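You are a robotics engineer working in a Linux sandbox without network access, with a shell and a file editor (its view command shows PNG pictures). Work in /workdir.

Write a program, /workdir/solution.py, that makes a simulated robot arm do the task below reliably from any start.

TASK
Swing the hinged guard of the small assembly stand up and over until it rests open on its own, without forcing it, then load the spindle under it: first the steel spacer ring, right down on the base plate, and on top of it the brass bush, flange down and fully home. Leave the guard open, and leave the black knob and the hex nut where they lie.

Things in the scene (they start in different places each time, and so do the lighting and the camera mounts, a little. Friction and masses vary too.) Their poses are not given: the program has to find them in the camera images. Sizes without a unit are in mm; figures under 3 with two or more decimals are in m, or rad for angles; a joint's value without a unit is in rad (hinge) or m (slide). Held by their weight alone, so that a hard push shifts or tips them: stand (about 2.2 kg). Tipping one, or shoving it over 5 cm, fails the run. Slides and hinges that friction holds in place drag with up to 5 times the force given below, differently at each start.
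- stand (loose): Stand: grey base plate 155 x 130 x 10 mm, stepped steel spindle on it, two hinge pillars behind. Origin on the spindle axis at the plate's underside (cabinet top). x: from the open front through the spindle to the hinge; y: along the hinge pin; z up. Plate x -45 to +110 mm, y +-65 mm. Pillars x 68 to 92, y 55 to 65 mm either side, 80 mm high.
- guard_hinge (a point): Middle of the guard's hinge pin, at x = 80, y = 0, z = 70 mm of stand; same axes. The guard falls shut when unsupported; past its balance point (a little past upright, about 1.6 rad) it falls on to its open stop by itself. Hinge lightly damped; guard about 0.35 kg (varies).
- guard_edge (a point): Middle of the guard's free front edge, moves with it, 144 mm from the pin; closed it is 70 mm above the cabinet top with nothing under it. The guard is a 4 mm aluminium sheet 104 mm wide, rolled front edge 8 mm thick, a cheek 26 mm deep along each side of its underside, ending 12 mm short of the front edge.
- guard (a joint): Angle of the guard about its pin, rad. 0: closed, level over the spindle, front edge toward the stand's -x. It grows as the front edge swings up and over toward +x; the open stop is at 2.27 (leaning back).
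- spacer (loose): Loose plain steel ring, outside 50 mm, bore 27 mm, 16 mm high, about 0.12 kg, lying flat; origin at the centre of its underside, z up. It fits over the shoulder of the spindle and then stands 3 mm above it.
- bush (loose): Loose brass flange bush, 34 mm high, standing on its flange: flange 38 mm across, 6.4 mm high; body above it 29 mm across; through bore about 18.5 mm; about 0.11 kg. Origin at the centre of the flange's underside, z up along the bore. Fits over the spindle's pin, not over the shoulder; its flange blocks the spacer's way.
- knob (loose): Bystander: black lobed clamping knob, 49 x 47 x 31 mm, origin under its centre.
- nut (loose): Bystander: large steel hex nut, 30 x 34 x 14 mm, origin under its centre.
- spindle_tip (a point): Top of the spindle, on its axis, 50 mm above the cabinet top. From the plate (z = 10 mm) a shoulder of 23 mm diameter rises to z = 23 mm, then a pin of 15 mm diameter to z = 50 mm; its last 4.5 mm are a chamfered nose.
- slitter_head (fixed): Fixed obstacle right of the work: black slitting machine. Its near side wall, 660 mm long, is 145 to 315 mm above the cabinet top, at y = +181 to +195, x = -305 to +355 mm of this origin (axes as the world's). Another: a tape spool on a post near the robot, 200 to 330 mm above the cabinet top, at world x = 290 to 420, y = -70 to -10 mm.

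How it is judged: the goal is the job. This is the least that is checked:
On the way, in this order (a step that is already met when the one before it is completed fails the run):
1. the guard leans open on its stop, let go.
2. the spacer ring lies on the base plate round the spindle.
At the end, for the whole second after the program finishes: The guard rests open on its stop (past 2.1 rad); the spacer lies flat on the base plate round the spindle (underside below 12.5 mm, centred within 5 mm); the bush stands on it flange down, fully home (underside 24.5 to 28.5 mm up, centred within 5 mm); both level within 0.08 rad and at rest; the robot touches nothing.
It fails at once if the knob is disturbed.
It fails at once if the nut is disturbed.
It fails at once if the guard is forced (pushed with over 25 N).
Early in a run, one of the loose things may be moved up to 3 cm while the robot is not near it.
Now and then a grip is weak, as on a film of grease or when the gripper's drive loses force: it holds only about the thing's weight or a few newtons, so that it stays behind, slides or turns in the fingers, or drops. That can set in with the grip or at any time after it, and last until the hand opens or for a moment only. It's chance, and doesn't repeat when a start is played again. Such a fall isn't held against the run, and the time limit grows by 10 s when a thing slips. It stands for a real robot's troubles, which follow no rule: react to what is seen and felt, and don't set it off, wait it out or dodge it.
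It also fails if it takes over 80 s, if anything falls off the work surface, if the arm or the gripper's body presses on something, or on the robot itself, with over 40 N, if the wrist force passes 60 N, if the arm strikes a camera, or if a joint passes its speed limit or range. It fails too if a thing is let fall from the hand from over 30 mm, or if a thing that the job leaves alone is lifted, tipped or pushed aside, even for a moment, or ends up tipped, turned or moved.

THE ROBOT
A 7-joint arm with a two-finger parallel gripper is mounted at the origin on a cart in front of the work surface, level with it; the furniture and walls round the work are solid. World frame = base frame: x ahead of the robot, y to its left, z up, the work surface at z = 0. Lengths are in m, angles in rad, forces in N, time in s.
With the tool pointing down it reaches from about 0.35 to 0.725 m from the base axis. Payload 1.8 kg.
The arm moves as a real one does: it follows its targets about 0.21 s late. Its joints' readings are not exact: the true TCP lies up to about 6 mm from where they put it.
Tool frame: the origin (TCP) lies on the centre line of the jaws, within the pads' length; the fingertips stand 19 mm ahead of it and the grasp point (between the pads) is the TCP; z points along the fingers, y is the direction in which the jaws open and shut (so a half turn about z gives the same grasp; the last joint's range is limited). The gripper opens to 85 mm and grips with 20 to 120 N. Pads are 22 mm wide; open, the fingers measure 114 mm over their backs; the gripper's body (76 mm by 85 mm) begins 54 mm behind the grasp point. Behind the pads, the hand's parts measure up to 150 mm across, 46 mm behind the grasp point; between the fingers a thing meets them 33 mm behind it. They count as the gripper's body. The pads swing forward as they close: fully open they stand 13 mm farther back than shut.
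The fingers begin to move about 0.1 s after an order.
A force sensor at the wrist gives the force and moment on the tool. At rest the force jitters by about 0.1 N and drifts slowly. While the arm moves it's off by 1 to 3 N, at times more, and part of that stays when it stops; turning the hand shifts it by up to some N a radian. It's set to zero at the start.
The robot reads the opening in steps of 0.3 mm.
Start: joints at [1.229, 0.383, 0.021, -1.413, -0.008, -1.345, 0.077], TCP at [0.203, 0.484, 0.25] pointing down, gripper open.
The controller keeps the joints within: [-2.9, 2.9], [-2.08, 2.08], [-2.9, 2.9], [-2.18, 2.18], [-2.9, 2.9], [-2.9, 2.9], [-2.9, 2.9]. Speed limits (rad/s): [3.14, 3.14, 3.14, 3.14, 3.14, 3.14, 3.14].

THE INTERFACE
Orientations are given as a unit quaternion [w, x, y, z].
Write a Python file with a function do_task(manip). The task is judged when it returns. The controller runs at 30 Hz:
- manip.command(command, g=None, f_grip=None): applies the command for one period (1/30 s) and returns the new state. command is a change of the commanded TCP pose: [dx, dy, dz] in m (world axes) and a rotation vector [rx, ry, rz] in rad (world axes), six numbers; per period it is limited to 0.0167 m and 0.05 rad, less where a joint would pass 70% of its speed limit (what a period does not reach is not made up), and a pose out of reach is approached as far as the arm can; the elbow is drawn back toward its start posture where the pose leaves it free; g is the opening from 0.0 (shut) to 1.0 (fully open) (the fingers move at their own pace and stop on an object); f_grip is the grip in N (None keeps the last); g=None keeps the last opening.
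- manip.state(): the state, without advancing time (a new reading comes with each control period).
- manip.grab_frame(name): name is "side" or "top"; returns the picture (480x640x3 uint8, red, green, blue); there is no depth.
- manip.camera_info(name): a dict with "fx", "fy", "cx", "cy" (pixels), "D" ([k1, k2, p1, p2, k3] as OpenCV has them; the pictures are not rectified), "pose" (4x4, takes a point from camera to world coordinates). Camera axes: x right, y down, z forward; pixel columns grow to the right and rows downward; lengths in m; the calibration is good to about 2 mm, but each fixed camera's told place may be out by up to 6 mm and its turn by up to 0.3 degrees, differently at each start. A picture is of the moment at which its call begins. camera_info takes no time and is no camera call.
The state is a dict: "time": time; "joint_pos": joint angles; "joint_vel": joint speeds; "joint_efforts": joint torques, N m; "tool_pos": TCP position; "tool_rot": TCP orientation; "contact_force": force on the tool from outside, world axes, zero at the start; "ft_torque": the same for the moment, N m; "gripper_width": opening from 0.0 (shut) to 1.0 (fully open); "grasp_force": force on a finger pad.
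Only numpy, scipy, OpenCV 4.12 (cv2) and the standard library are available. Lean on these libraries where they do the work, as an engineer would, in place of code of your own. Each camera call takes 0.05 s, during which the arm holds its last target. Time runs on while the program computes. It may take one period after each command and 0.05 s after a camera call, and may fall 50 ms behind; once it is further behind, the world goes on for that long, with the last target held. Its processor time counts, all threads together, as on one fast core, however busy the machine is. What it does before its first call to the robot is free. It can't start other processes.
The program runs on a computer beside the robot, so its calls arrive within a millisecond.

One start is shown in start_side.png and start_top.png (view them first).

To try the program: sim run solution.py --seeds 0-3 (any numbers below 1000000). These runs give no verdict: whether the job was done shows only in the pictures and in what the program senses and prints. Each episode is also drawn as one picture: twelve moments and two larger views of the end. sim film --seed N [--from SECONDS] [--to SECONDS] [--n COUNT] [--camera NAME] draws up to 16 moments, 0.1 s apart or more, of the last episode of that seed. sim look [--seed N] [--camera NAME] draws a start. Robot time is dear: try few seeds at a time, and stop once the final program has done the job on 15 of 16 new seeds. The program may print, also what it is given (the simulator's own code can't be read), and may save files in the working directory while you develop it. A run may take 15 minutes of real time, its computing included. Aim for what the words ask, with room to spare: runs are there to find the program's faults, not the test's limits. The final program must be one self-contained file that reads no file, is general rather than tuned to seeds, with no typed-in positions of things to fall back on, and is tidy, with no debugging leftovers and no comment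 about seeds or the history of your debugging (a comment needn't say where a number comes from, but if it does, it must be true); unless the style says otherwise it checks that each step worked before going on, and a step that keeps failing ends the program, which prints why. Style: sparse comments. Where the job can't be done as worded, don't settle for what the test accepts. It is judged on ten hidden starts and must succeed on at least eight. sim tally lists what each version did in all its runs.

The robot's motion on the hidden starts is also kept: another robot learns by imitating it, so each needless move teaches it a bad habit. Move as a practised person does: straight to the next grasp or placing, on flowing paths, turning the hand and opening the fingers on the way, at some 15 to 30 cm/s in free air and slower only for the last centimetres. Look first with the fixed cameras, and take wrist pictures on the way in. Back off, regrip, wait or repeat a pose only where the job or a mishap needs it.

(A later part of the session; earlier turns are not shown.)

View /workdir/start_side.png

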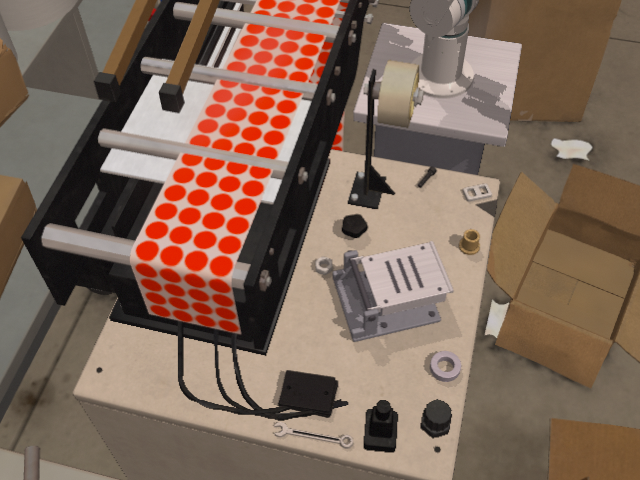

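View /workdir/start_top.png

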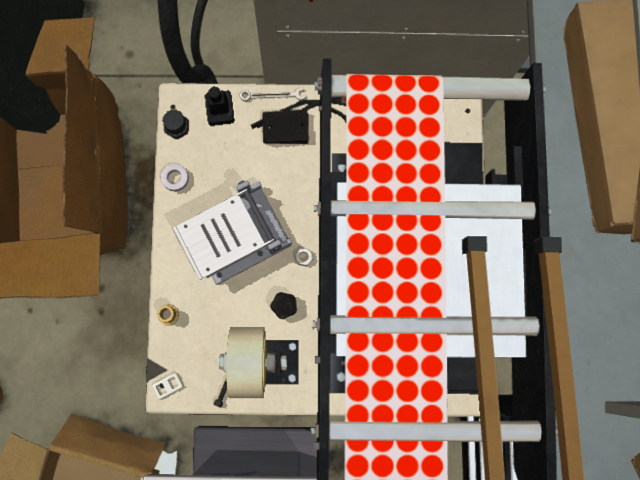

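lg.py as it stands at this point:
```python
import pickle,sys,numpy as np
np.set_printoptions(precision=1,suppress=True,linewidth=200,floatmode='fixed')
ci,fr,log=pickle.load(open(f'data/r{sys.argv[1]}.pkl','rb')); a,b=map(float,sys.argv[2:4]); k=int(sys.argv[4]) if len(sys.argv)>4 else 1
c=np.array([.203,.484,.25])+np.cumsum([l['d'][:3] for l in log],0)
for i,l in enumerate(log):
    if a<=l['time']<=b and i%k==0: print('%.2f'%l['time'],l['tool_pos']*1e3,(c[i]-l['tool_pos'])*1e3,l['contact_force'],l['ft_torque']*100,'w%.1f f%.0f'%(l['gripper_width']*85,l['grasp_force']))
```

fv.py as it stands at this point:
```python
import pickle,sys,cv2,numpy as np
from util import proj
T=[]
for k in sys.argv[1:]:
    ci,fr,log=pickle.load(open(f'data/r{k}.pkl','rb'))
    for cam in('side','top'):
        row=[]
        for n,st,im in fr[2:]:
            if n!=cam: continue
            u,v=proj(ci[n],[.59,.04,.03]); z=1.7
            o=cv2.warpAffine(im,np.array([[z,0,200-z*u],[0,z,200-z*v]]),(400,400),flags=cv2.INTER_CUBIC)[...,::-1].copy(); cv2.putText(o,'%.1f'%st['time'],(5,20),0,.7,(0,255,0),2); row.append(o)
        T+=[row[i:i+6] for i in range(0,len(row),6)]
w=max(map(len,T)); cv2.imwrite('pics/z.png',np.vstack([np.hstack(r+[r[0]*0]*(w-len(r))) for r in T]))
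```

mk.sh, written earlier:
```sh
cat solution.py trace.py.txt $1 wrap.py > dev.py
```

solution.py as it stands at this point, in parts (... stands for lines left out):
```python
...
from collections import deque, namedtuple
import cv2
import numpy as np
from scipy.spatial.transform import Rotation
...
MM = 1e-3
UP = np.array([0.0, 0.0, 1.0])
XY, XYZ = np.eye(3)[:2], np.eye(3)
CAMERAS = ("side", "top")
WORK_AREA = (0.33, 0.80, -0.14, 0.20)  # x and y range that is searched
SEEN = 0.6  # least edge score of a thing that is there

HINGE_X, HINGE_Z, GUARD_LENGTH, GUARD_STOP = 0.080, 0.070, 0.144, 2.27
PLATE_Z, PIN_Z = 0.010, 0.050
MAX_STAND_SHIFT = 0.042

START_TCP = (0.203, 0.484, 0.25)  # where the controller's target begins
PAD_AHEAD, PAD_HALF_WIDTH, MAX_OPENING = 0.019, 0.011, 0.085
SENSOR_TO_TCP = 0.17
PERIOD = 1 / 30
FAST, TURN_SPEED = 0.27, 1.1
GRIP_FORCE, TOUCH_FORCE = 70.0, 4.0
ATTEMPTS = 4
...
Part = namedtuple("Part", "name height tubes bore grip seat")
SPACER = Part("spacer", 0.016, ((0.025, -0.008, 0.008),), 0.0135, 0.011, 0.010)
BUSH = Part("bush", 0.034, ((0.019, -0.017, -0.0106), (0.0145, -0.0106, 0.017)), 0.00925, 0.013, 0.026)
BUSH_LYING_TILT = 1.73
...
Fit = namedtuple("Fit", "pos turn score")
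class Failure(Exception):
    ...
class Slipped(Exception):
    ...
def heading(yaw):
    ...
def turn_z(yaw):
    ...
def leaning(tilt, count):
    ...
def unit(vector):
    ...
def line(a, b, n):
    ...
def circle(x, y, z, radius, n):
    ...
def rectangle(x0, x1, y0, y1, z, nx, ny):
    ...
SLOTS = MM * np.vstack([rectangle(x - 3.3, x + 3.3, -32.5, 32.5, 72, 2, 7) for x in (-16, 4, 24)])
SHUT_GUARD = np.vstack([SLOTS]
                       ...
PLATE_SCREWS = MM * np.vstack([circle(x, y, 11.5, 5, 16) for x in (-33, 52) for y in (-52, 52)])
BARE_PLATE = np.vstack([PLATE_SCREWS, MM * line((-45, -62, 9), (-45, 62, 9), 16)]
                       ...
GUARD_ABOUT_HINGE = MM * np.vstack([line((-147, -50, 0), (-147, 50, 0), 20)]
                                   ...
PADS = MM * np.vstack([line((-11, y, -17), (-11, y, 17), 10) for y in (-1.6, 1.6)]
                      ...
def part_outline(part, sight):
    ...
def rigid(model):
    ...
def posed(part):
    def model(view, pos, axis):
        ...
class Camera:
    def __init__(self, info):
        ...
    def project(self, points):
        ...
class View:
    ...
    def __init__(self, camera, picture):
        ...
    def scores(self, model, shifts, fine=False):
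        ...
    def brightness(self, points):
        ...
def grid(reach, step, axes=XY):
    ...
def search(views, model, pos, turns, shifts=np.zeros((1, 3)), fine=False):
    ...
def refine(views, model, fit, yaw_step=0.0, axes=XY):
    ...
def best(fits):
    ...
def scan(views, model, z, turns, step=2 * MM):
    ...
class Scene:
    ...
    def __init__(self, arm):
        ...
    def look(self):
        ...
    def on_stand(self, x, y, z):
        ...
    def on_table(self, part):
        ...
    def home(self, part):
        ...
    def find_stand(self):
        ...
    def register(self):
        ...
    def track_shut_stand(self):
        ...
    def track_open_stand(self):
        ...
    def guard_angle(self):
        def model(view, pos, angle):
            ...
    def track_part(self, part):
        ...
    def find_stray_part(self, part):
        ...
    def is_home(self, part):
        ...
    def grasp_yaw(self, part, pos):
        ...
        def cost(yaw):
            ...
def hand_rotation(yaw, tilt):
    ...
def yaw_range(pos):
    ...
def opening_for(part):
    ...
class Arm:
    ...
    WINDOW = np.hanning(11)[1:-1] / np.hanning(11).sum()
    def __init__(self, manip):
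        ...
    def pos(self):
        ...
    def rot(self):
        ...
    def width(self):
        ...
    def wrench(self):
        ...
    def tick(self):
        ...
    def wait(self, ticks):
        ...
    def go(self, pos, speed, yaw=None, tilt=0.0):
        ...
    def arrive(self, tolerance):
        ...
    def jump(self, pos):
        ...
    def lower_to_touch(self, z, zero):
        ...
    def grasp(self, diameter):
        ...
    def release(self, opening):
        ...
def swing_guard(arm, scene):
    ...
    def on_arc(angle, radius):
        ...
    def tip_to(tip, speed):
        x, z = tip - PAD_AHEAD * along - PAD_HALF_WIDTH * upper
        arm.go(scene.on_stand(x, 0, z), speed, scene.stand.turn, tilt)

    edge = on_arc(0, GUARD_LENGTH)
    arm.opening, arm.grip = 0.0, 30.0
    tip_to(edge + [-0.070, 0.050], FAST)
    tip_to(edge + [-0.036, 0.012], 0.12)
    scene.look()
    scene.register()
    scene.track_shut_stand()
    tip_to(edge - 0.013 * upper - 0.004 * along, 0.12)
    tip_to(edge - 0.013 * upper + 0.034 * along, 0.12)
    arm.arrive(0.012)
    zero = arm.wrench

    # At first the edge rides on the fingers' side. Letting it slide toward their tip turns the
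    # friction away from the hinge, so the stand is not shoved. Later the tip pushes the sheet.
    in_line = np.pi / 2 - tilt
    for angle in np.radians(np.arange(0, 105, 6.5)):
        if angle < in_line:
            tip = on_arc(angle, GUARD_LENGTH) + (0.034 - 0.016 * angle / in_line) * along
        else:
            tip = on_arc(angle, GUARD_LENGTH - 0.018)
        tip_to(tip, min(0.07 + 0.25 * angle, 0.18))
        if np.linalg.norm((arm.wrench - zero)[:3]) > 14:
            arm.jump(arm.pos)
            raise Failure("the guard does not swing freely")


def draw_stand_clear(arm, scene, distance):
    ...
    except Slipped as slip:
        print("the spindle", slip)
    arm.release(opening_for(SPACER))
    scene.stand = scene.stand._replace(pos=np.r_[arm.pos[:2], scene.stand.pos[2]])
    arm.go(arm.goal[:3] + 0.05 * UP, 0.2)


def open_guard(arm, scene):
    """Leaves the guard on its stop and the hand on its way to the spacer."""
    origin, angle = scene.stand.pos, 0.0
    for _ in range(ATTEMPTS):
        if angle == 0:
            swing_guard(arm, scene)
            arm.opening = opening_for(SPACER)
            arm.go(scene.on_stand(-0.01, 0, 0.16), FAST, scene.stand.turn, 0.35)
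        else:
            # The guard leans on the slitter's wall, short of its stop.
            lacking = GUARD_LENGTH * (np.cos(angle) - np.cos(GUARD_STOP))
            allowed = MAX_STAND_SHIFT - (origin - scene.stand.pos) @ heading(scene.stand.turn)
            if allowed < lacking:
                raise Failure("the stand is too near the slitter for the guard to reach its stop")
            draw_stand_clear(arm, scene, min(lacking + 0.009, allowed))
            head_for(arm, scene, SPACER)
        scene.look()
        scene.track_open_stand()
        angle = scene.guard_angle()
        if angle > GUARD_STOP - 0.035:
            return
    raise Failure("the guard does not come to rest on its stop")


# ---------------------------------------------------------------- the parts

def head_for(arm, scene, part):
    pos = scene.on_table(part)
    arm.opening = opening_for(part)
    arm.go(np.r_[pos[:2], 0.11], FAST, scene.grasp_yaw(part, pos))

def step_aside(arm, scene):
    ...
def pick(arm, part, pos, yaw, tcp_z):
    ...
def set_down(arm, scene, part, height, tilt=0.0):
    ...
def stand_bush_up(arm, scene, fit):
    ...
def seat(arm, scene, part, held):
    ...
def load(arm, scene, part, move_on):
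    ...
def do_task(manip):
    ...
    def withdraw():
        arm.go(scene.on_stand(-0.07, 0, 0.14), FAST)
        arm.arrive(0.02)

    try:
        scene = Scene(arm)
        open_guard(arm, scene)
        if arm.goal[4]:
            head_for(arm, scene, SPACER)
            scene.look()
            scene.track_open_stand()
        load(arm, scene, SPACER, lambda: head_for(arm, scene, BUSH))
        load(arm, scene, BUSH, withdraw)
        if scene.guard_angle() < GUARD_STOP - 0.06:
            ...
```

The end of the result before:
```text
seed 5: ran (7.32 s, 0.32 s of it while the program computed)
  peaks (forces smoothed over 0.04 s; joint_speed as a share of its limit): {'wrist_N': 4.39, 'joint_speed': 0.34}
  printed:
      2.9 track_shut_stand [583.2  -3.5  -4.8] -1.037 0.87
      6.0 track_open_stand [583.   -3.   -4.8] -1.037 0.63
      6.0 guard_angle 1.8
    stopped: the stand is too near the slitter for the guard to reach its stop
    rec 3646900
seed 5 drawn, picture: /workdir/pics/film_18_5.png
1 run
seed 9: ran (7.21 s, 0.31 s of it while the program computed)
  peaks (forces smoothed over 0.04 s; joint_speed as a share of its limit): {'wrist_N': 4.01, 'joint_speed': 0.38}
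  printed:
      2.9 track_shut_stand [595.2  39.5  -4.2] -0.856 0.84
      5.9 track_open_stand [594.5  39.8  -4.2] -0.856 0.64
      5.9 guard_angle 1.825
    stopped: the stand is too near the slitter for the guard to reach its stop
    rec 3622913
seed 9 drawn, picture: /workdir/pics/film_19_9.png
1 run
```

```bash
cd /workdir; sim film --seed 5 --from 4.8 --to 7.3 --n 16 --camera side; python3 lg.py 3646900 3.3 6.1 2
```

```text
picture: /workdir/pics/part_0_5.png
3.35 [526.9  94.7  75.9] [  8.6 -17.5 -16.8] [-0.8  0.7 -0.6] [52.6 28.5 -8.6] w0.0 f0
3.42 [529.7  90.6  70.2] [  9.0 -18.9 -16.7] [-2.8  0.4 -1.6] [57.0 30.1 -7.4] w0.0 f0
3.48 [532.7  84.2  64.8] [  9.4 -18.1 -16.7] [-3.3  0.0 -1.1] [53.5 29.6 -8.9] w0.0 f0
3.55 [536.0  78.3  59.4] [  9.2 -17.5 -16.4] [-0.8 -0.6 -1.2] [53.3 29.1 -8.9] w0.0 f0
3.62 [539.2  72.5  53.9] [  8.2 -15.5 -14.7] [-2.4  0.7 -2.1] [54.7 29.9 -8.9] w0.0 f0
3.68 [542.3  66.8  48.8] [  6.2 -11.6 -11.3] [-0.7  1.3 -1.8] [54.4 29.2 -7.8] w0.0 f0
3.75 [544.8  61.2  44.3] [ 3.8 -6.2 -7.1] [-0.6 -0.3 -1.9] [ 55.6  30.4 -10.1] w0.0 f0
3.82 [546.7  55.6  41.6] [ 2.1 -0.7 -4.2] [-0.5 -1.2 -2.6] [ 49.9  27.7 -10.0] w0.0 f0
3.88 [547.7  54.2  39.9] [ 1.5 -0.1 -1.4] [-0.8  0.1 -1.9] [53.3 29.0 -9.4] w0.0 f0
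3.95 [548.2  54.5  38.8] [ 1.9 -2.1  2.0] [-1.5  0.5 -1.5] [55.9 29.6 -9.6] w0.0 f0
4.02 [548.5  54.3  38.7] [ 2.9 -4.0  5.3] [-0.9  0.6 -1.5] [55.6 30.4 -9.4] w0.0 f0
4.08 [549.0  53.7  39.2] [ 3.3 -4.9  9.4] [-0.6  0.5 -1.3] [54.5 27.6 -7.0] w0.0 f0
4.15 [548.9  52.9  39.9] [ 3.7 -4.6 14.7] [-2.0  0.1 -2.3] [ 59.6  32.7 -10.3] w0.0 f0
4.22 [550.3  52.4  43.4] [ 2.3 -4.0 18.4] [-0.0  0.6 -1.2] [58.1 28.1 -5.1] w0.0 f0
4.28 [549.9  50.8  48.2] [ 2.6 -2.4 21.7] [-1.5  0.4 -1.2] [ 56.7  32.1 -10.8] w0.0 f0
4.35 [549.8  50.7  53.2] [ 3.0 -2.7 25.8] [ 0.0  2.4 -4.4] [107.9  47.4   8.2] w0.0 f1
4.42 [550.1  50.5  60.9] [ 3.2 -3.4 28.3] [-1.4  4.3 -4.1] [118.1  58.3   1.9] w0.0 f2
4.48 [550.6  49.7  69.6] [ 3.7 -4.3 30.5] [-2.8  4.2 -4.6] [115.6  59.6  -1.4] w0.0 f2
4.55 [551.5  48.5  79.5] [ 4.2 -5.4 31.8] [-3.2  2.1 -4.1] [107.9  54.0  -0.4] w0.0 f2
4.62 [552.8  46.4  90.1] [ 4.6 -6.2 32.1] [ 0.1  2.5 -5.0] [99.4 42.9  7.7] w0.0 f1
4.68 [554.1  43.7 101.0] [ 5.5 -7.1 31.7] [ 0.2  1.1 -5.1] [96.0 40.8  8.1] w0.0 f1
4.75 [554.9  40.9 111.2] [ 7.4 -8.9 31.8] [-0.7  2.9 -4.2] [97.6 43.9  3.6] w0.0 f1
4.82 [556.2  37.5 121.5] [  9.8 -11.9  31.8] [-1.4  1.5 -6.4] [96.5 45.5  0.8] w0.0 f1
4.88 [558.0  33.6 131.4] [ 12.9 -16.3  31.8] [-2.3  2.6 -5.5] [97.7 48.4 -3.9] w0.0 f1
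4.95 [560.6  28.8 141.0] [ 16.0 -21.1  30.9] [-2.0  1.7 -5.5] [97.5 51.0 -6.4] w0.0 f1
5.02 [564.1  22.9 150.2] [ 18.6 -25.6  29.1] [-1.4  1.7 -5.9] [96.8 52.9 -7.2] w0.0 f1
5.08 [568.5  15.9 158.6] [ 20.9 -29.7  26.7] [-2.3  3.9 -4.2] [100.9  62.2 -14.9] w0.0 f1
5.15 [573.5   7.6 166.7] [ 22.7 -33.0  23.2] [-0.7  3.3 -3.0] [102.3  62.2 -12.6] w-0.0 f1
5.22 [579.7  -2.6 174.4] [ 23.6 -34.7  18.4] [-1.8  1.4 -2.3] [ 95.7  56.2 -12.4] w0.0 f1
5.28 [586.3 -13.5 180.7] [ 24.1 -36.0  13.5] [-2.1  1.8 -2.2] [ 87.6  51.6 -12.4] w-0.0 f1
5.35 [593.2 -25.0 185.4] [ 24.3 -36.5   8.5] [-2.0  3.7 -3.0] [ 81.8  46.2 -11.2] w-0.0 f1
5.42 [600.1 -36.5 188.8] [ 22.5 -33.5   3.2] [-0.5  1.9 -3.5] [95.7 45.0  0.3] w0.0 f1
5.48 [605.8 -49.2 191.4] [ 16.7 -20.8  -3.1] [-2.9  0.9 -2.9] [ 70.0  55.8 -26.8] w8.2 f1
5.55 [612.2 -61.2 193.9] [  5.4  -0.3 -10.3] [-0.3  0.1 -2.3] [ 56.9  33.8 -11.9] w18.3 f0
5.62 [614.9 -70.3 192.3] [ -4.4  20.7 -13.9] [ 1.9 -0.9 -2.4] [49.9 17.2  0.4] w28.1 f0
5.68 [612.6 -70.2 186.7] [ -9.3  32.8 -13.4] [-1.5 -1.5 -1.7] [ 46.6  29.1 -11.0] w38.2 f0
5.75 [610.0 -63.6 182.1] [-13.8  38.3 -13.9] [-0.3  1.9 -0.6] [47.6 23.2 -4.4] w47.9 f0
5.87 [600.5 -48.1 173.5] [-11.5  34.8 -10.5] [-1.8 -1.1  0.4] [43.5 24.0 -7.9] w65.0 f0
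5.98 [592.6 -33.3 167.7] [-9.7 30.3 -9.0] [-1.6 -0.6  0.5] [35.2 21.8 -6.9] w71.9 f0
```

View /workdir/pics/part_0_5.png

```bash
cd /workdir; python3 fv.py 3646900 3622913
```

View /workdir/pics/z.png

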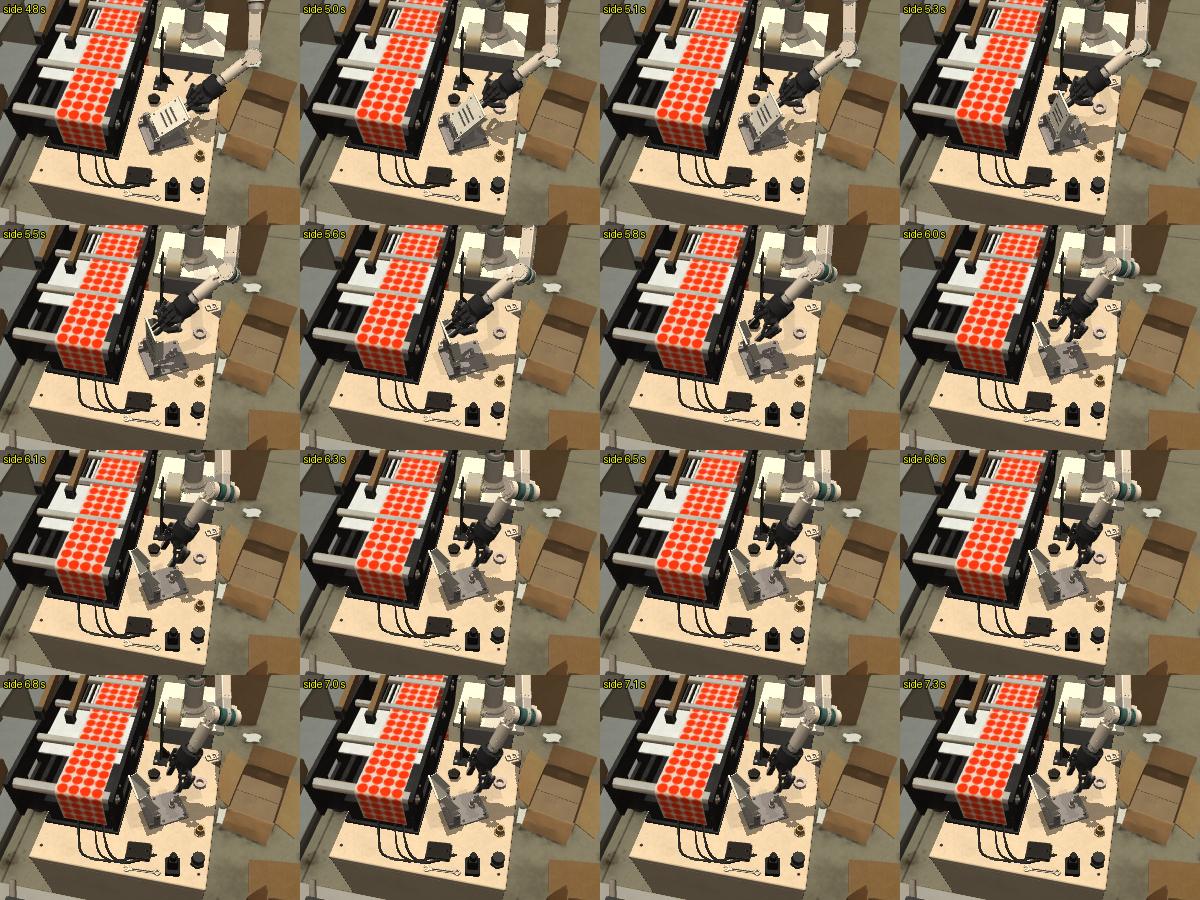

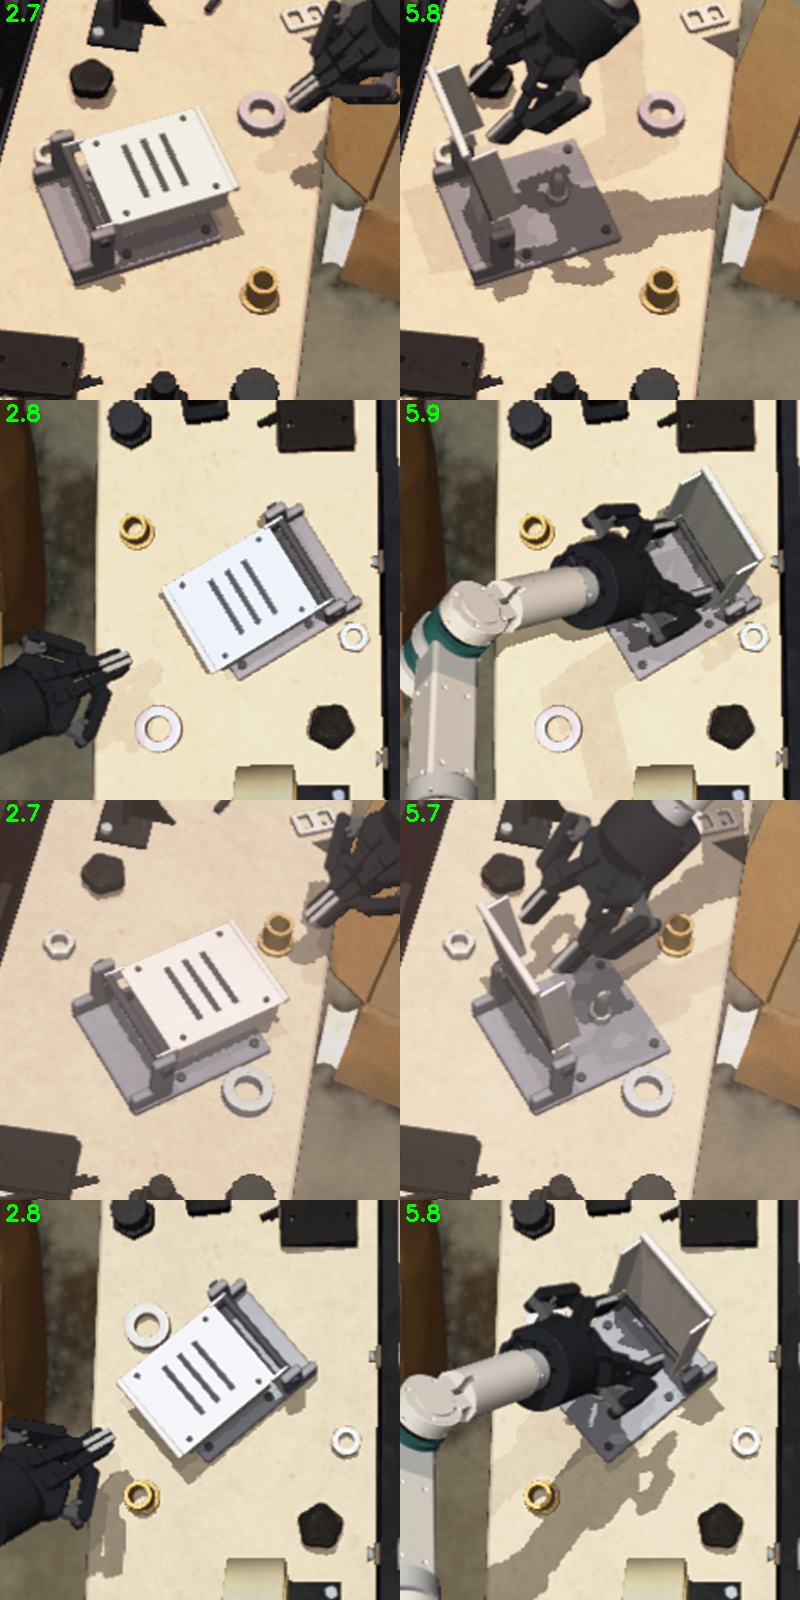

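```bash
cd /workdir; python3 - <<'E'
s=open('solution.py').read()
a=s.index('def open_guard'); b=s.index('# ---------------------------------------------------------------- the parts')
s=s[:a]+'''def watch_guard(scene):
    """The angle at which the guard comes to rest."""
    angle = None
    for _ in range(10):
        scene.look()
        scene.track_open_stand()
        before, angle = angle, scene.guard_angle()
        if angle > GUARD_OPEN or (before is not None and abs(angle - before) < 0.02):
            break
    return angle


def open_guard(arm, scene):
    """Leaves the guard on its stop, and a fresh look taken on the way to the spacer."""
    for _ in range(ATTEMPTS):
        swing_guard(arm, scene)
        origin = scene.stand.pos
        arm.go(scene.on_stand(0.03, 0, 0.17), FAST, tilt=0.45)
        arm.opening = opening_for(SPACER)
        arm.go(0.75 * scene.on_stand(0, 0, 0) + 0.25 * scene.on_table(SPACER) + 0.14 * UP, FAST)
        angle = watch_guard(scene)
        if angle > 0:
            break
    else:
        raise Failure("the guard keeps falling shut")

    if angle > GUARD_OPEN:
        head_for(arm, scene, SPACER)
        scene.look()
        scene.track_open_stand()
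        return
    # The guard leans on the slitter's wall, short of its stop.
    for _ in range(ATTEMPTS):
        lacking = GUARD_LENGTH * (np.cos(angle) - np.cos(GUARD_STOP))
        allowed = MAX_STAND_SHIFT - np.linalg.norm(scene.stand.pos - origin)
        if allowed < lacking - 0.004:
            break
        draw_stand_clear(arm, scene, min(lacking + 0.009, allowed))
        head_for(arm, scene, SPACER)
        angle = watch_guard(scene)
        if angle > GUARD_OPEN:
            return
    raise Failure("the stand cannot be drawn far enough from the slitter for the guard to reach its stop")


'''+s[b:]
s=s.replace('''            raise Failure("the guard does not swing freely")
''','''            raise Failure("the guard does not swing freely")
    arm.arrive(0.025)
''')
s=s.replace('''        if arm.goal[4]:
            head_for(arm, scene, SPACER)
            scene.look()
            scene.track_open_stand()
''','')
s=s.replace('''PLATE_Z, PIN_Z =''','''GUARD_OPEN = GUARD_STOP - 0.035
PLATE_Z, PIN_Z =''')
s=s.replace("GUARD_STOP - 0.06:","GUARD_OPEN - 0.03:")
open('solution.py','w').write(s)
E
sh mk.sh; sim run dev.py --seeds 5; sim run dev.py --seeds 9
```

```text
seed 5: ran (29.07 s, 0.8 s of it while the program computed)
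  peaks (forces smoothed over 0.04 s; joint_speed as a share of its limit): {'wrist_N': 11.38, 'joint_speed': 0.35}
  printed:
      3.0 track_shut_stand [583.2  -3.5  -4.8] -1.037 0.87
      6.6 track_open_stand [583.   -2.7  -4.8] -1.033 0.81
      6.6 guard_angle 2.037
      6.8 track_open_stand [583.2  -2.2  -4.8] -1.037 0.82
      6.8 guard_angle 2.037
     10.2 draw_stand_clear 36.9
     10.9 track_open_stand [566.8  14.4  -4.8] -1.027 0.87
     10.9 guard_angle 2.2
     11.2 track_open_stand [566.8  14.4  -4.8] -1.027 0.87
     11.2 guard_angle 2.2
     14.5 draw_stand_clear 16.9
     15.2 track_open_stand [562.2  16.9  -4.8] -1.007 0.86
     15.2 guard_angle 2.237
     15.3 track_part spacer None
     16.4 track_open_stand [562.2  16.9  -4.8] -1.007 0.86
     16.4 is_home spacer False [ 1.5 -0.5  3.2] 0.17
     16.4 find_stray_part spacer [455.   89.    3.3] [-0.065 -0.065  0.996] 0.85
     19.0 pick [ -1.    0.  -12.5] turn -1.01 w 47.4
     21.7 lower_to_touch gap -0.4 at [563.   16.1]
     22.9 track_open_stand [562.2  16.9  -4.8] -1.007 0.72
     22.9 is_home spacer True [ 3.5 -0.3  2.7] 0.74
     23.0 track_part bush [670.8 113.8  12.2] [0. 0. 1.] 0.86
     24.3 pick [  0.4   0.  -14.1] turn -1.01 w 26.3
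     26.6 lower_to_touch gap 0.3 at [562.   17.4]
     27.7 track_open_stand [562.2  17.1  -4.8] -1.003 0.71
     27.7 is_home bush True [ 0.5 -0.5 -0.5] 0.89
     27.8 guard_angle 2.237
    rec 3646900
seed 5 drawn, picture: /workdir/pics/film_20_5.png
1 run
seed 9: ran (20.15 s, 0.28 s of it while the program computed)
  peaks (forces smoothed over 0.04 s; joint_speed as a share of its limit): {'wrist_N': 10.57, 'joint_speed': 0.38}
  printed:
      2.9 track_shut_stand [595.2  39.5  -4.2] -0.856 0.84
      6.5 track_open_stand [594.5  39.8  -4.2] -0.852 0.64
      6.5 guard_angle 2.275
      8.0 track_open_stand [594.8  39.5  -4.2] -0.859 0.79
      8.0 track_part spacer [665.5 100.8   3.8] [0. 0. 1.] 0.84
      9.4 pick [  1.2   0.  -12.1] turn -2.30 w 46.7
     12.6 lower_to_touch gap 0.4 at [594.4  41.1]
     13.8 track_open_stand [594.5  39.5  -4.2] -0.852 0.67
     13.8 is_home spacer True [ 1.2 -0.5 -0.3] 0.62
     13.8 track_part bush [479.5 101.3  12.8] [0. 0. 1.] 0.87
     15.2 pick [ -0.    0.  -13.8] turn -0.85 w 26.8
     17.6 lower_to_touch gap -4.1 at [594.7  39.6]
     18.8 track_open_stand [594.5  39.8  -4.2] -0.852 0.65
     18.8 is_home bush True [ 0. -1. -1.] 0.87
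     18.9 guard_angle 2.275
    rec 3622913
seed 9 drawn, picture: /workdir/pics/film_21_9.png
1 run
```

```bash
cd /workdir; python3 lg.py 3646900 7.4 10.6 3; echo; python3 lg.py 3622913 14.6 18 2; python3 fv.py 3646900 3622913
```

View /workdir/pics/z.png

```text
7.48 [580.3  -0.4  90.7] [  2.9  -1.8 -22.1] [ 0.7 -0.8  0.0] [-3.5  1.6 -1.1] w40.0 f0
7.58 [583.4  -0.8  80.3] [ -0.2  -1.5 -21.7] [-0.7 -1.8 -0.3] [-4.1  4.6 -0.7] w40.0 f0
7.68 [585.9  -2.2  70.9] [ -2.7  -0.1 -21.3] [-1.4 -0.8 -0.2] [-5.9  2.8 -1.0] w40.0 f0
7.78 [585.0  -3.2  60.5] [ -1.8   1.0 -14.9] [-0.3 -1.2  0.1] [-4.3  5.7 -2.3] w40.0 f0
7.88 [584.1  -2.9  52.5] [-0.9  0.7 -7.2] [ 0.4 -1.2 -0.1] [-4.1  5.1 -1.8] w40.0 f0
7.98 [583.8  -2.4  48.4] [-0.5  0.2 -3.2] [-0.5 -0.6 -0.4] [-2.9  3.5 -0.5] w40.0 f0
8.08 [583.6  -2.3  46.8] [-0.4  0.0 -1.6] [-0.3 -1.0 -0.0] [-3.6  4.0 -0.1] w40.0 f0
8.18 [583.5  -2.1  46.2] [-0.2 -0.2 -0.9] [-0.5 -0.9 -0.1] [-4.2  5.0 -0.8] w26.8 f0
8.28 [583.7  -1.9  46.2] [-0.4 -0.4 -0.9] [-0.7 -0.3  2.9] [ 6.4  6.8 -0.5] w12.4 f57
8.38 [583.7  -1.8  46.2] [-0.4 -0.4 -0.9] [ 0.1 -0.9  1.3] [-10.6  -4.3  -1.3] w11.9 f69
8.48 [583.7  -1.8  46.2] [-1.2  0.9 -0.9] [ 0.6 -0.8  3.1] [ -3.7 -16.3  -0.6] w11.9 f69
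8.58 [583.7  -1.8  46.2] [-3.6  4.9 -1.0] [ 1.1 -0.9  2.8] [ -7.9 -19.1  -0.3] w11.9 f69
8.68 [583.6  -1.8  46.1] [-6.6 10.2 -0.9] [ 2.1 -1.4  6.7] [ -8.4 -37.6  -0.9] w11.9 f70
8.78 [583.5  -1.7  46.1] [-9.7 15.3 -0.9] [ 5.1 -2.5  6.3] [-25.4 -87.0  -2.5] w11.9 f70
8.88 [580.9  -0.6  46.2] [-10.1  19.5  -0.9] [ 4.2 -2.3  6.8] [-21.9 -85.0   4.2] w11.9 f70
8.98 [577.6   1.2  46.2] [-9.9 23.0 -1.0] [ 3.7 -3.7  5.5] [-31.6 -86.4  11.1] w11.9 f70
9.08 [574.2   4.5  46.2] [-9.0 23.8 -0.9] [ 2.4 -4.5  6.7] [-48.1 -69.2   9.6] w11.9 f70
9.18 [571.0   9.1  46.2] [-6.5 20.3 -1.0] [ 2.0 -4.0  7.3] [-49.1 -52.3   5.2] w11.9 f70
9.28 [568.9  12.9  46.2] [-4.4 16.6 -1.0] [ 1.3 -4.0  7.2] [-46.1 -43.0   2.9] w11.9 f70
9.38 [568.0  14.4  46.2] [-3.5 15.1 -0.9] [ 1.8 -3.8  6.9] [-47.6 -47.9   2.7] w11.9 f70
9.48 [567.9  14.7  46.3] [-3.4 14.8 -1.0] [ 2.1 -4.3  6.7] [-48.5 -53.9   3.0] w11.9 f70
9.58 [567.7  14.9  46.2] [-3.2 14.6 -1.0] [ 2.0 -4.2  6.7] [-47.9 -54.8   4.5] w11.9 f70
9.68 [567.6  15.1  46.2] [-3.2 14.4 -1.0] [ 2.4 -4.3  6.6] [-45.9 -53.9   5.2] w11.9 f70
9.78 [567.5  15.2  46.2] [-3.0 14.3 -1.0] [ 2.7 -4.3  6.2] [-44.9 -55.2   5.5] w11.9 f70
9.88 [567.4  15.4  46.2] [-2.9 14.1 -1.0] [ 2.3 -3.7  6.1] [-44.5 -55.1   5.9] w11.9 f70
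9.98 [561.2  25.6  43.2] [3.3 3.9 2.1] [-5.9 -1.5  1.4] [-9.2 45.3 -0.7] w25.3 f0
10.08 [562.5  36.8  42.9] [ 2.0 -7.3  7.6] [0.6 1.6 0.8] [18.4 -8.1  0.0] w40.2 f0
10.18 [561.3  32.0  44.2] [ 3.2 -2.5 22.6] [ 0.1 -0.3  0.4] [-4.7  3.0 -0.8] w54.9 f0
10.28 [560.9  29.2  52.4] [ 0.9  1.7 33.7] [-1.4 -2.9 -1.9] [-9.8  3.6 -1.1] w69.3 f0
10.38 [561.3  30.9  68.3] [-13.7   7.8  28.2] [-1.2 -1.0 -0.5] [-4.7  2.9 -0.5] w71.9 f0
10.48 [559.0  31.7  84.9] [-34.7  19.8  15.0] [-0.3 -1.8  0.7] [-9.6  1.2 -1.0] w71.9 f0
10.58 [545.6  40.4  95.5] [-45.3  24.4   7.1] [ 0.1 -1.3  0.9] [-7.5  2.8 -0.3] w71.9 f0

14.62 [480.4 102.1  45.6] [ -0.9  -0.9 -17.8] [ 0.1  0.5 -0.4] [ 0.3  1.4 -0.4] w51.0 f0
14.68 [480.1 101.8  39.4] [ -0.6  -0.6 -13.3] [-0.6  0.5 -0.3] [-0.3  0.5 -0.8] w51.0 f0
14.75 [479.7 101.8  34.2] [-0.2 -0.5 -8.5] [-0.4  0.4 -0.5] [ 0.1  0.4 -1.3] w51.0 f0
14.82 [479.5 101.6  30.7] [-0.0 -0.4 -4.9] [-0.4  0.4  0.5] [ 0.2 -0.2 -0.4] w51.0 f0
14.88 [479.6 101.5  28.6] [-0.1 -0.3 -2.8] [-0.4  0.7  0.1] [ 0.3  0.8 -0.7] w51.0 f0
14.95 [479.6 101.5  27.5] [-0.1 -0.3 -1.7] [-0.0  0.8 -0.2] [-0.2  0.9 -0.8] w51.0 f0
15.02 [479.5 101.4  26.8] [ 0.0 -0.1 -1.1] [0.0 1.3 0.0] [-0.2  0.5 -1.2] w42.8 f0
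15.08 [479.3 101.4  26.4] [ 0.2 -0.1 -0.7] [-0.4  1.3 -0.5] [-0.1  0.7 -0.6] w32.7 f0
15.15 [479.6 101.5  26.6] [-0.1 -0.2 -0.8] [-0.1  0.7  3.0] [ 2.5 -2.7  0.3] w26.8 f71
15.22 [479.7 101.4  26.5] [-0.2 -0.2 -0.7] [-0.3  1.2  6.4] [ 9.4  8.4 -0.2] w26.8 f71
15.28 [479.7 101.4  26.5] [-0.2 -0.2  1.0] [0.1 1.3 6.4] [ 8.8  4.2 -1.2] w26.8 f71
15.35 [479.7 101.4  26.6] [-0.0 -0.2  6.4] [-0.3  1.2  5.2] [ 6.3  1.4 -0.2] w26.8 f71
15.42 [479.6 101.4  26.6] [ 2.1 -1.3 15.5] [0.6 1.2 2.0] [  6.5 -14.4  -0.7] w26.8 f71
15.48 [476.8 101.3  27.4] [11.5 -4.8 24.6] [-1.1  1.0 -2.8] [ 3.7  1.1 -0.9] w26.8 f70
15.55 [476.2 100.6  32.8] [ 23.3 -10.1  28.7] [-2.3  1.4 -2.4] [ 0.8 12.5  0.2] w26.8 f70
15.62 [482.2  99.5  41.2] [ 30.6 -16.1  29.4] [-1.8  1.7  0.2] [ 5.8  3.0 -1.3] w26.8 f70
15.68 [490.0  95.9  49.8] [ 36.1 -19.6  30.0] [-1.6  2.0 -0.8] [ 4.4  5.2 -0.8] w26.8 f70
15.75 [500.3  90.1  59.3] [ 38.5 -20.7  28.1] [-1.9  1.2 -0.5] [ 1.9  4.7 -1.2] w26.8 f70
15.82 [513.0  83.1  69.8] [ 37.3 -19.8  21.7] [-1.1 -0.4  1.0] [-1.3 -1.2 -0.8] w26.8 f70
15.88 [525.6  76.7  78.2] [ 34.9 -19.0  14.1] [-0.8 -0.5 -1.1] [ 1.7 -0.9 -1.0] w26.8 f70
15.95 [537.6  70.2  84.3] [ 32.7 -17.7   7.2] [-0.3  0.7 -0.2] [-1.6 -0.8 -0.9] w26.8 f70
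16.02 [548.8  64.1  88.0] [ 31.1 -16.8   2.8] [-0.7  1.5 -0.6] [-0.2 -1.0 -1.3] w26.8 f70
16.08 [559.2  58.1  89.7] [ 28.9 -15.1   0.4] [-0.6  2.1 -0.6] [-1.0 -1.0 -0.7] w26.8 f70
16.15 [569.0  52.2  90.2] [ 23.9 -11.9  -0.5] [-0.1  1.0 -0.9] [ 0.3 -0.5 -1.1] w26.8 f70
16.22 [578.2  46.4  90.1] [16.3 -6.8 -0.5] [-0.3  0.5 -1.7] [ 1.6 -4.9 -0.8] w26.8 f70
16.28 [584.9  40.8  90.0] [ 9.6 -1.3 -0.5] [ 0.5  0.1 -1.1] [-9.6 -7.1 -0.8] w26.8 f70
16.35 [588.7  39.3  89.7] [ 5.8  0.2 -0.2] [ 0.1  0.2 -1.5] [-4.4 -2.6 -0.5] w26.8 f70
16.42 [591.0  39.7  89.6] [ 3.5 -0.2 -0.0] [-0.3  1.7 -0.8] [ 0.4 -1.7 -0.6] w26.8 f70
16.48 [592.5  39.7  89.7] [ 2.0 -0.2 -0.1] [-0.4  1.1 -1.2] [ 0.1 -0.9 -0.8] w26.8 f70
16.55 [593.4  39.7  89.8] [ 1.2 -0.2 -3.5] [-0.2  0.3 -1.2] [ 0.4  0.2 -0.6] w26.8 f70
16.62 [593.9  39.8  89.4] [ 0.7 -0.3 -6.5] [-0.2  1.1 -1.1] [ 0.6 -2.1 -0.9] w26.8 f70
16.68 [593.5  39.7  87.9] [ 1.0 -0.2 -8.3] [-0.5  1.1 -1.5] [-1.0  0.9 -1.0] w26.8 f70
16.75 [593.6  39.8  86.0] [ 0.9 -0.3 -9.8] [-1.1  0.8 -1.5] [-0.4  2.3 -0.9] w26.8 f70
16.82 [595.3  40.0  83.8] [ -0.8  -0.5 -10.9] [-0.2  1.0 -1.3] [ 0.3 -0.8 -0.8] w26.8 f70
16.88 [596.9  39.8  81.1] [ -2.4  -0.3 -11.6] [-0.0  0.5 -1.1] [-0.2 -0.7 -0.7] w26.8 f70
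16.95 [597.0  39.8  77.6] [ -2.5  -0.3 -11.3] [-0.9  0.9 -1.9] [-0.9 -0.5 -0.7] w26.8 f70
17.02 [595.8  39.9  73.8] [ -1.3  -0.4 -10.9] [-0.4  0.8 -1.6] [-0.3  1.0 -1.5] w26.8 f70
17.08 [594.8  39.7  70.2] [ -0.3  -0.2 -10.7] [ 0.0  0.5 -1.4] [ 0.3  0.5 -1.5] w26.8 f70
17.15 [594.5  39.9  66.8] [  0.0  -0.4 -10.6] [ 0.0  1.1 -1.1] [ 3.8 -1.6 -0.4] w26.8 f70
17.22 [594.6  39.9  63.4] [ -0.1  -0.4 -10.5] [-0.8  0.9 -1.0] [ 0.4 -0.3 -1.3] w26.8 f70
17.28 [594.5  40.2  60.0] [ 0.0 -0.7 -9.6] [-0.3  0.3 -1.4] [-0.6  1.0 -1.3] w26.8 f70
17.35 [594.4  40.1  56.6] [ 0.2 -0.6 -7.8] [-0.8 -0.1 -1.5] [-0.5 -0.0 -0.1] w28.1 f23
17.42 [594.4  40.0  53.7] [ 0.1 -0.5 -6.7] [ 0.0 -0.3 -1.0] [ 0.9 -0.6 -0.6] w28.4 f10
17.48 [594.5  39.7  51.9] [-0.0 -0.2 -6.5] [-0.8  1.1  1.4] [2.1 1.3 0.0] w28.4 f10
17.55 [594.8  39.6  50.1] [-0.3 -0.1 -5.6] [-0.2  0.3  1.2] [-1.0  0.6 -0.0] w28.4 f10
17.62 [594.7  39.6  48.5] [-0.2 -0.1 -3.9] [-0.7  1.1  4.4] [ 3.9  7.9 -0.5] w28.4 f10
17.68 [595.0  39.3  48.2] [-0.5  0.2  0.3] [-1.5  0.6  7.4] [-1.3 30.1 -0.6] w28.4 f10
17.75 [595.2  39.5  47.8] [-0.7 -0.0  0.6] [-0.0 -0.0  1.0] [-4.4 -1.7 -0.5] w32.0 f0
17.82 [595.2  41.0  47.1] [-0.7 -1.5  1.5] [-0.8  1.3 -0.8] [ 4.9  1.3 -1.2] w41.8 f0
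17.88 [594.9  40.2  47.4] [-0.4 -0.8  3.3] [-0.1  0.5 -0.0] [-2.6 -1.4 -1.3] w50.5 f0
17.95 [593.9  40.8  47.2] [ 0.6 -1.3 10.2] [-0.2  1.2 -0.0] [ 1.4  1.2 -1.0] w51.0 f0
```

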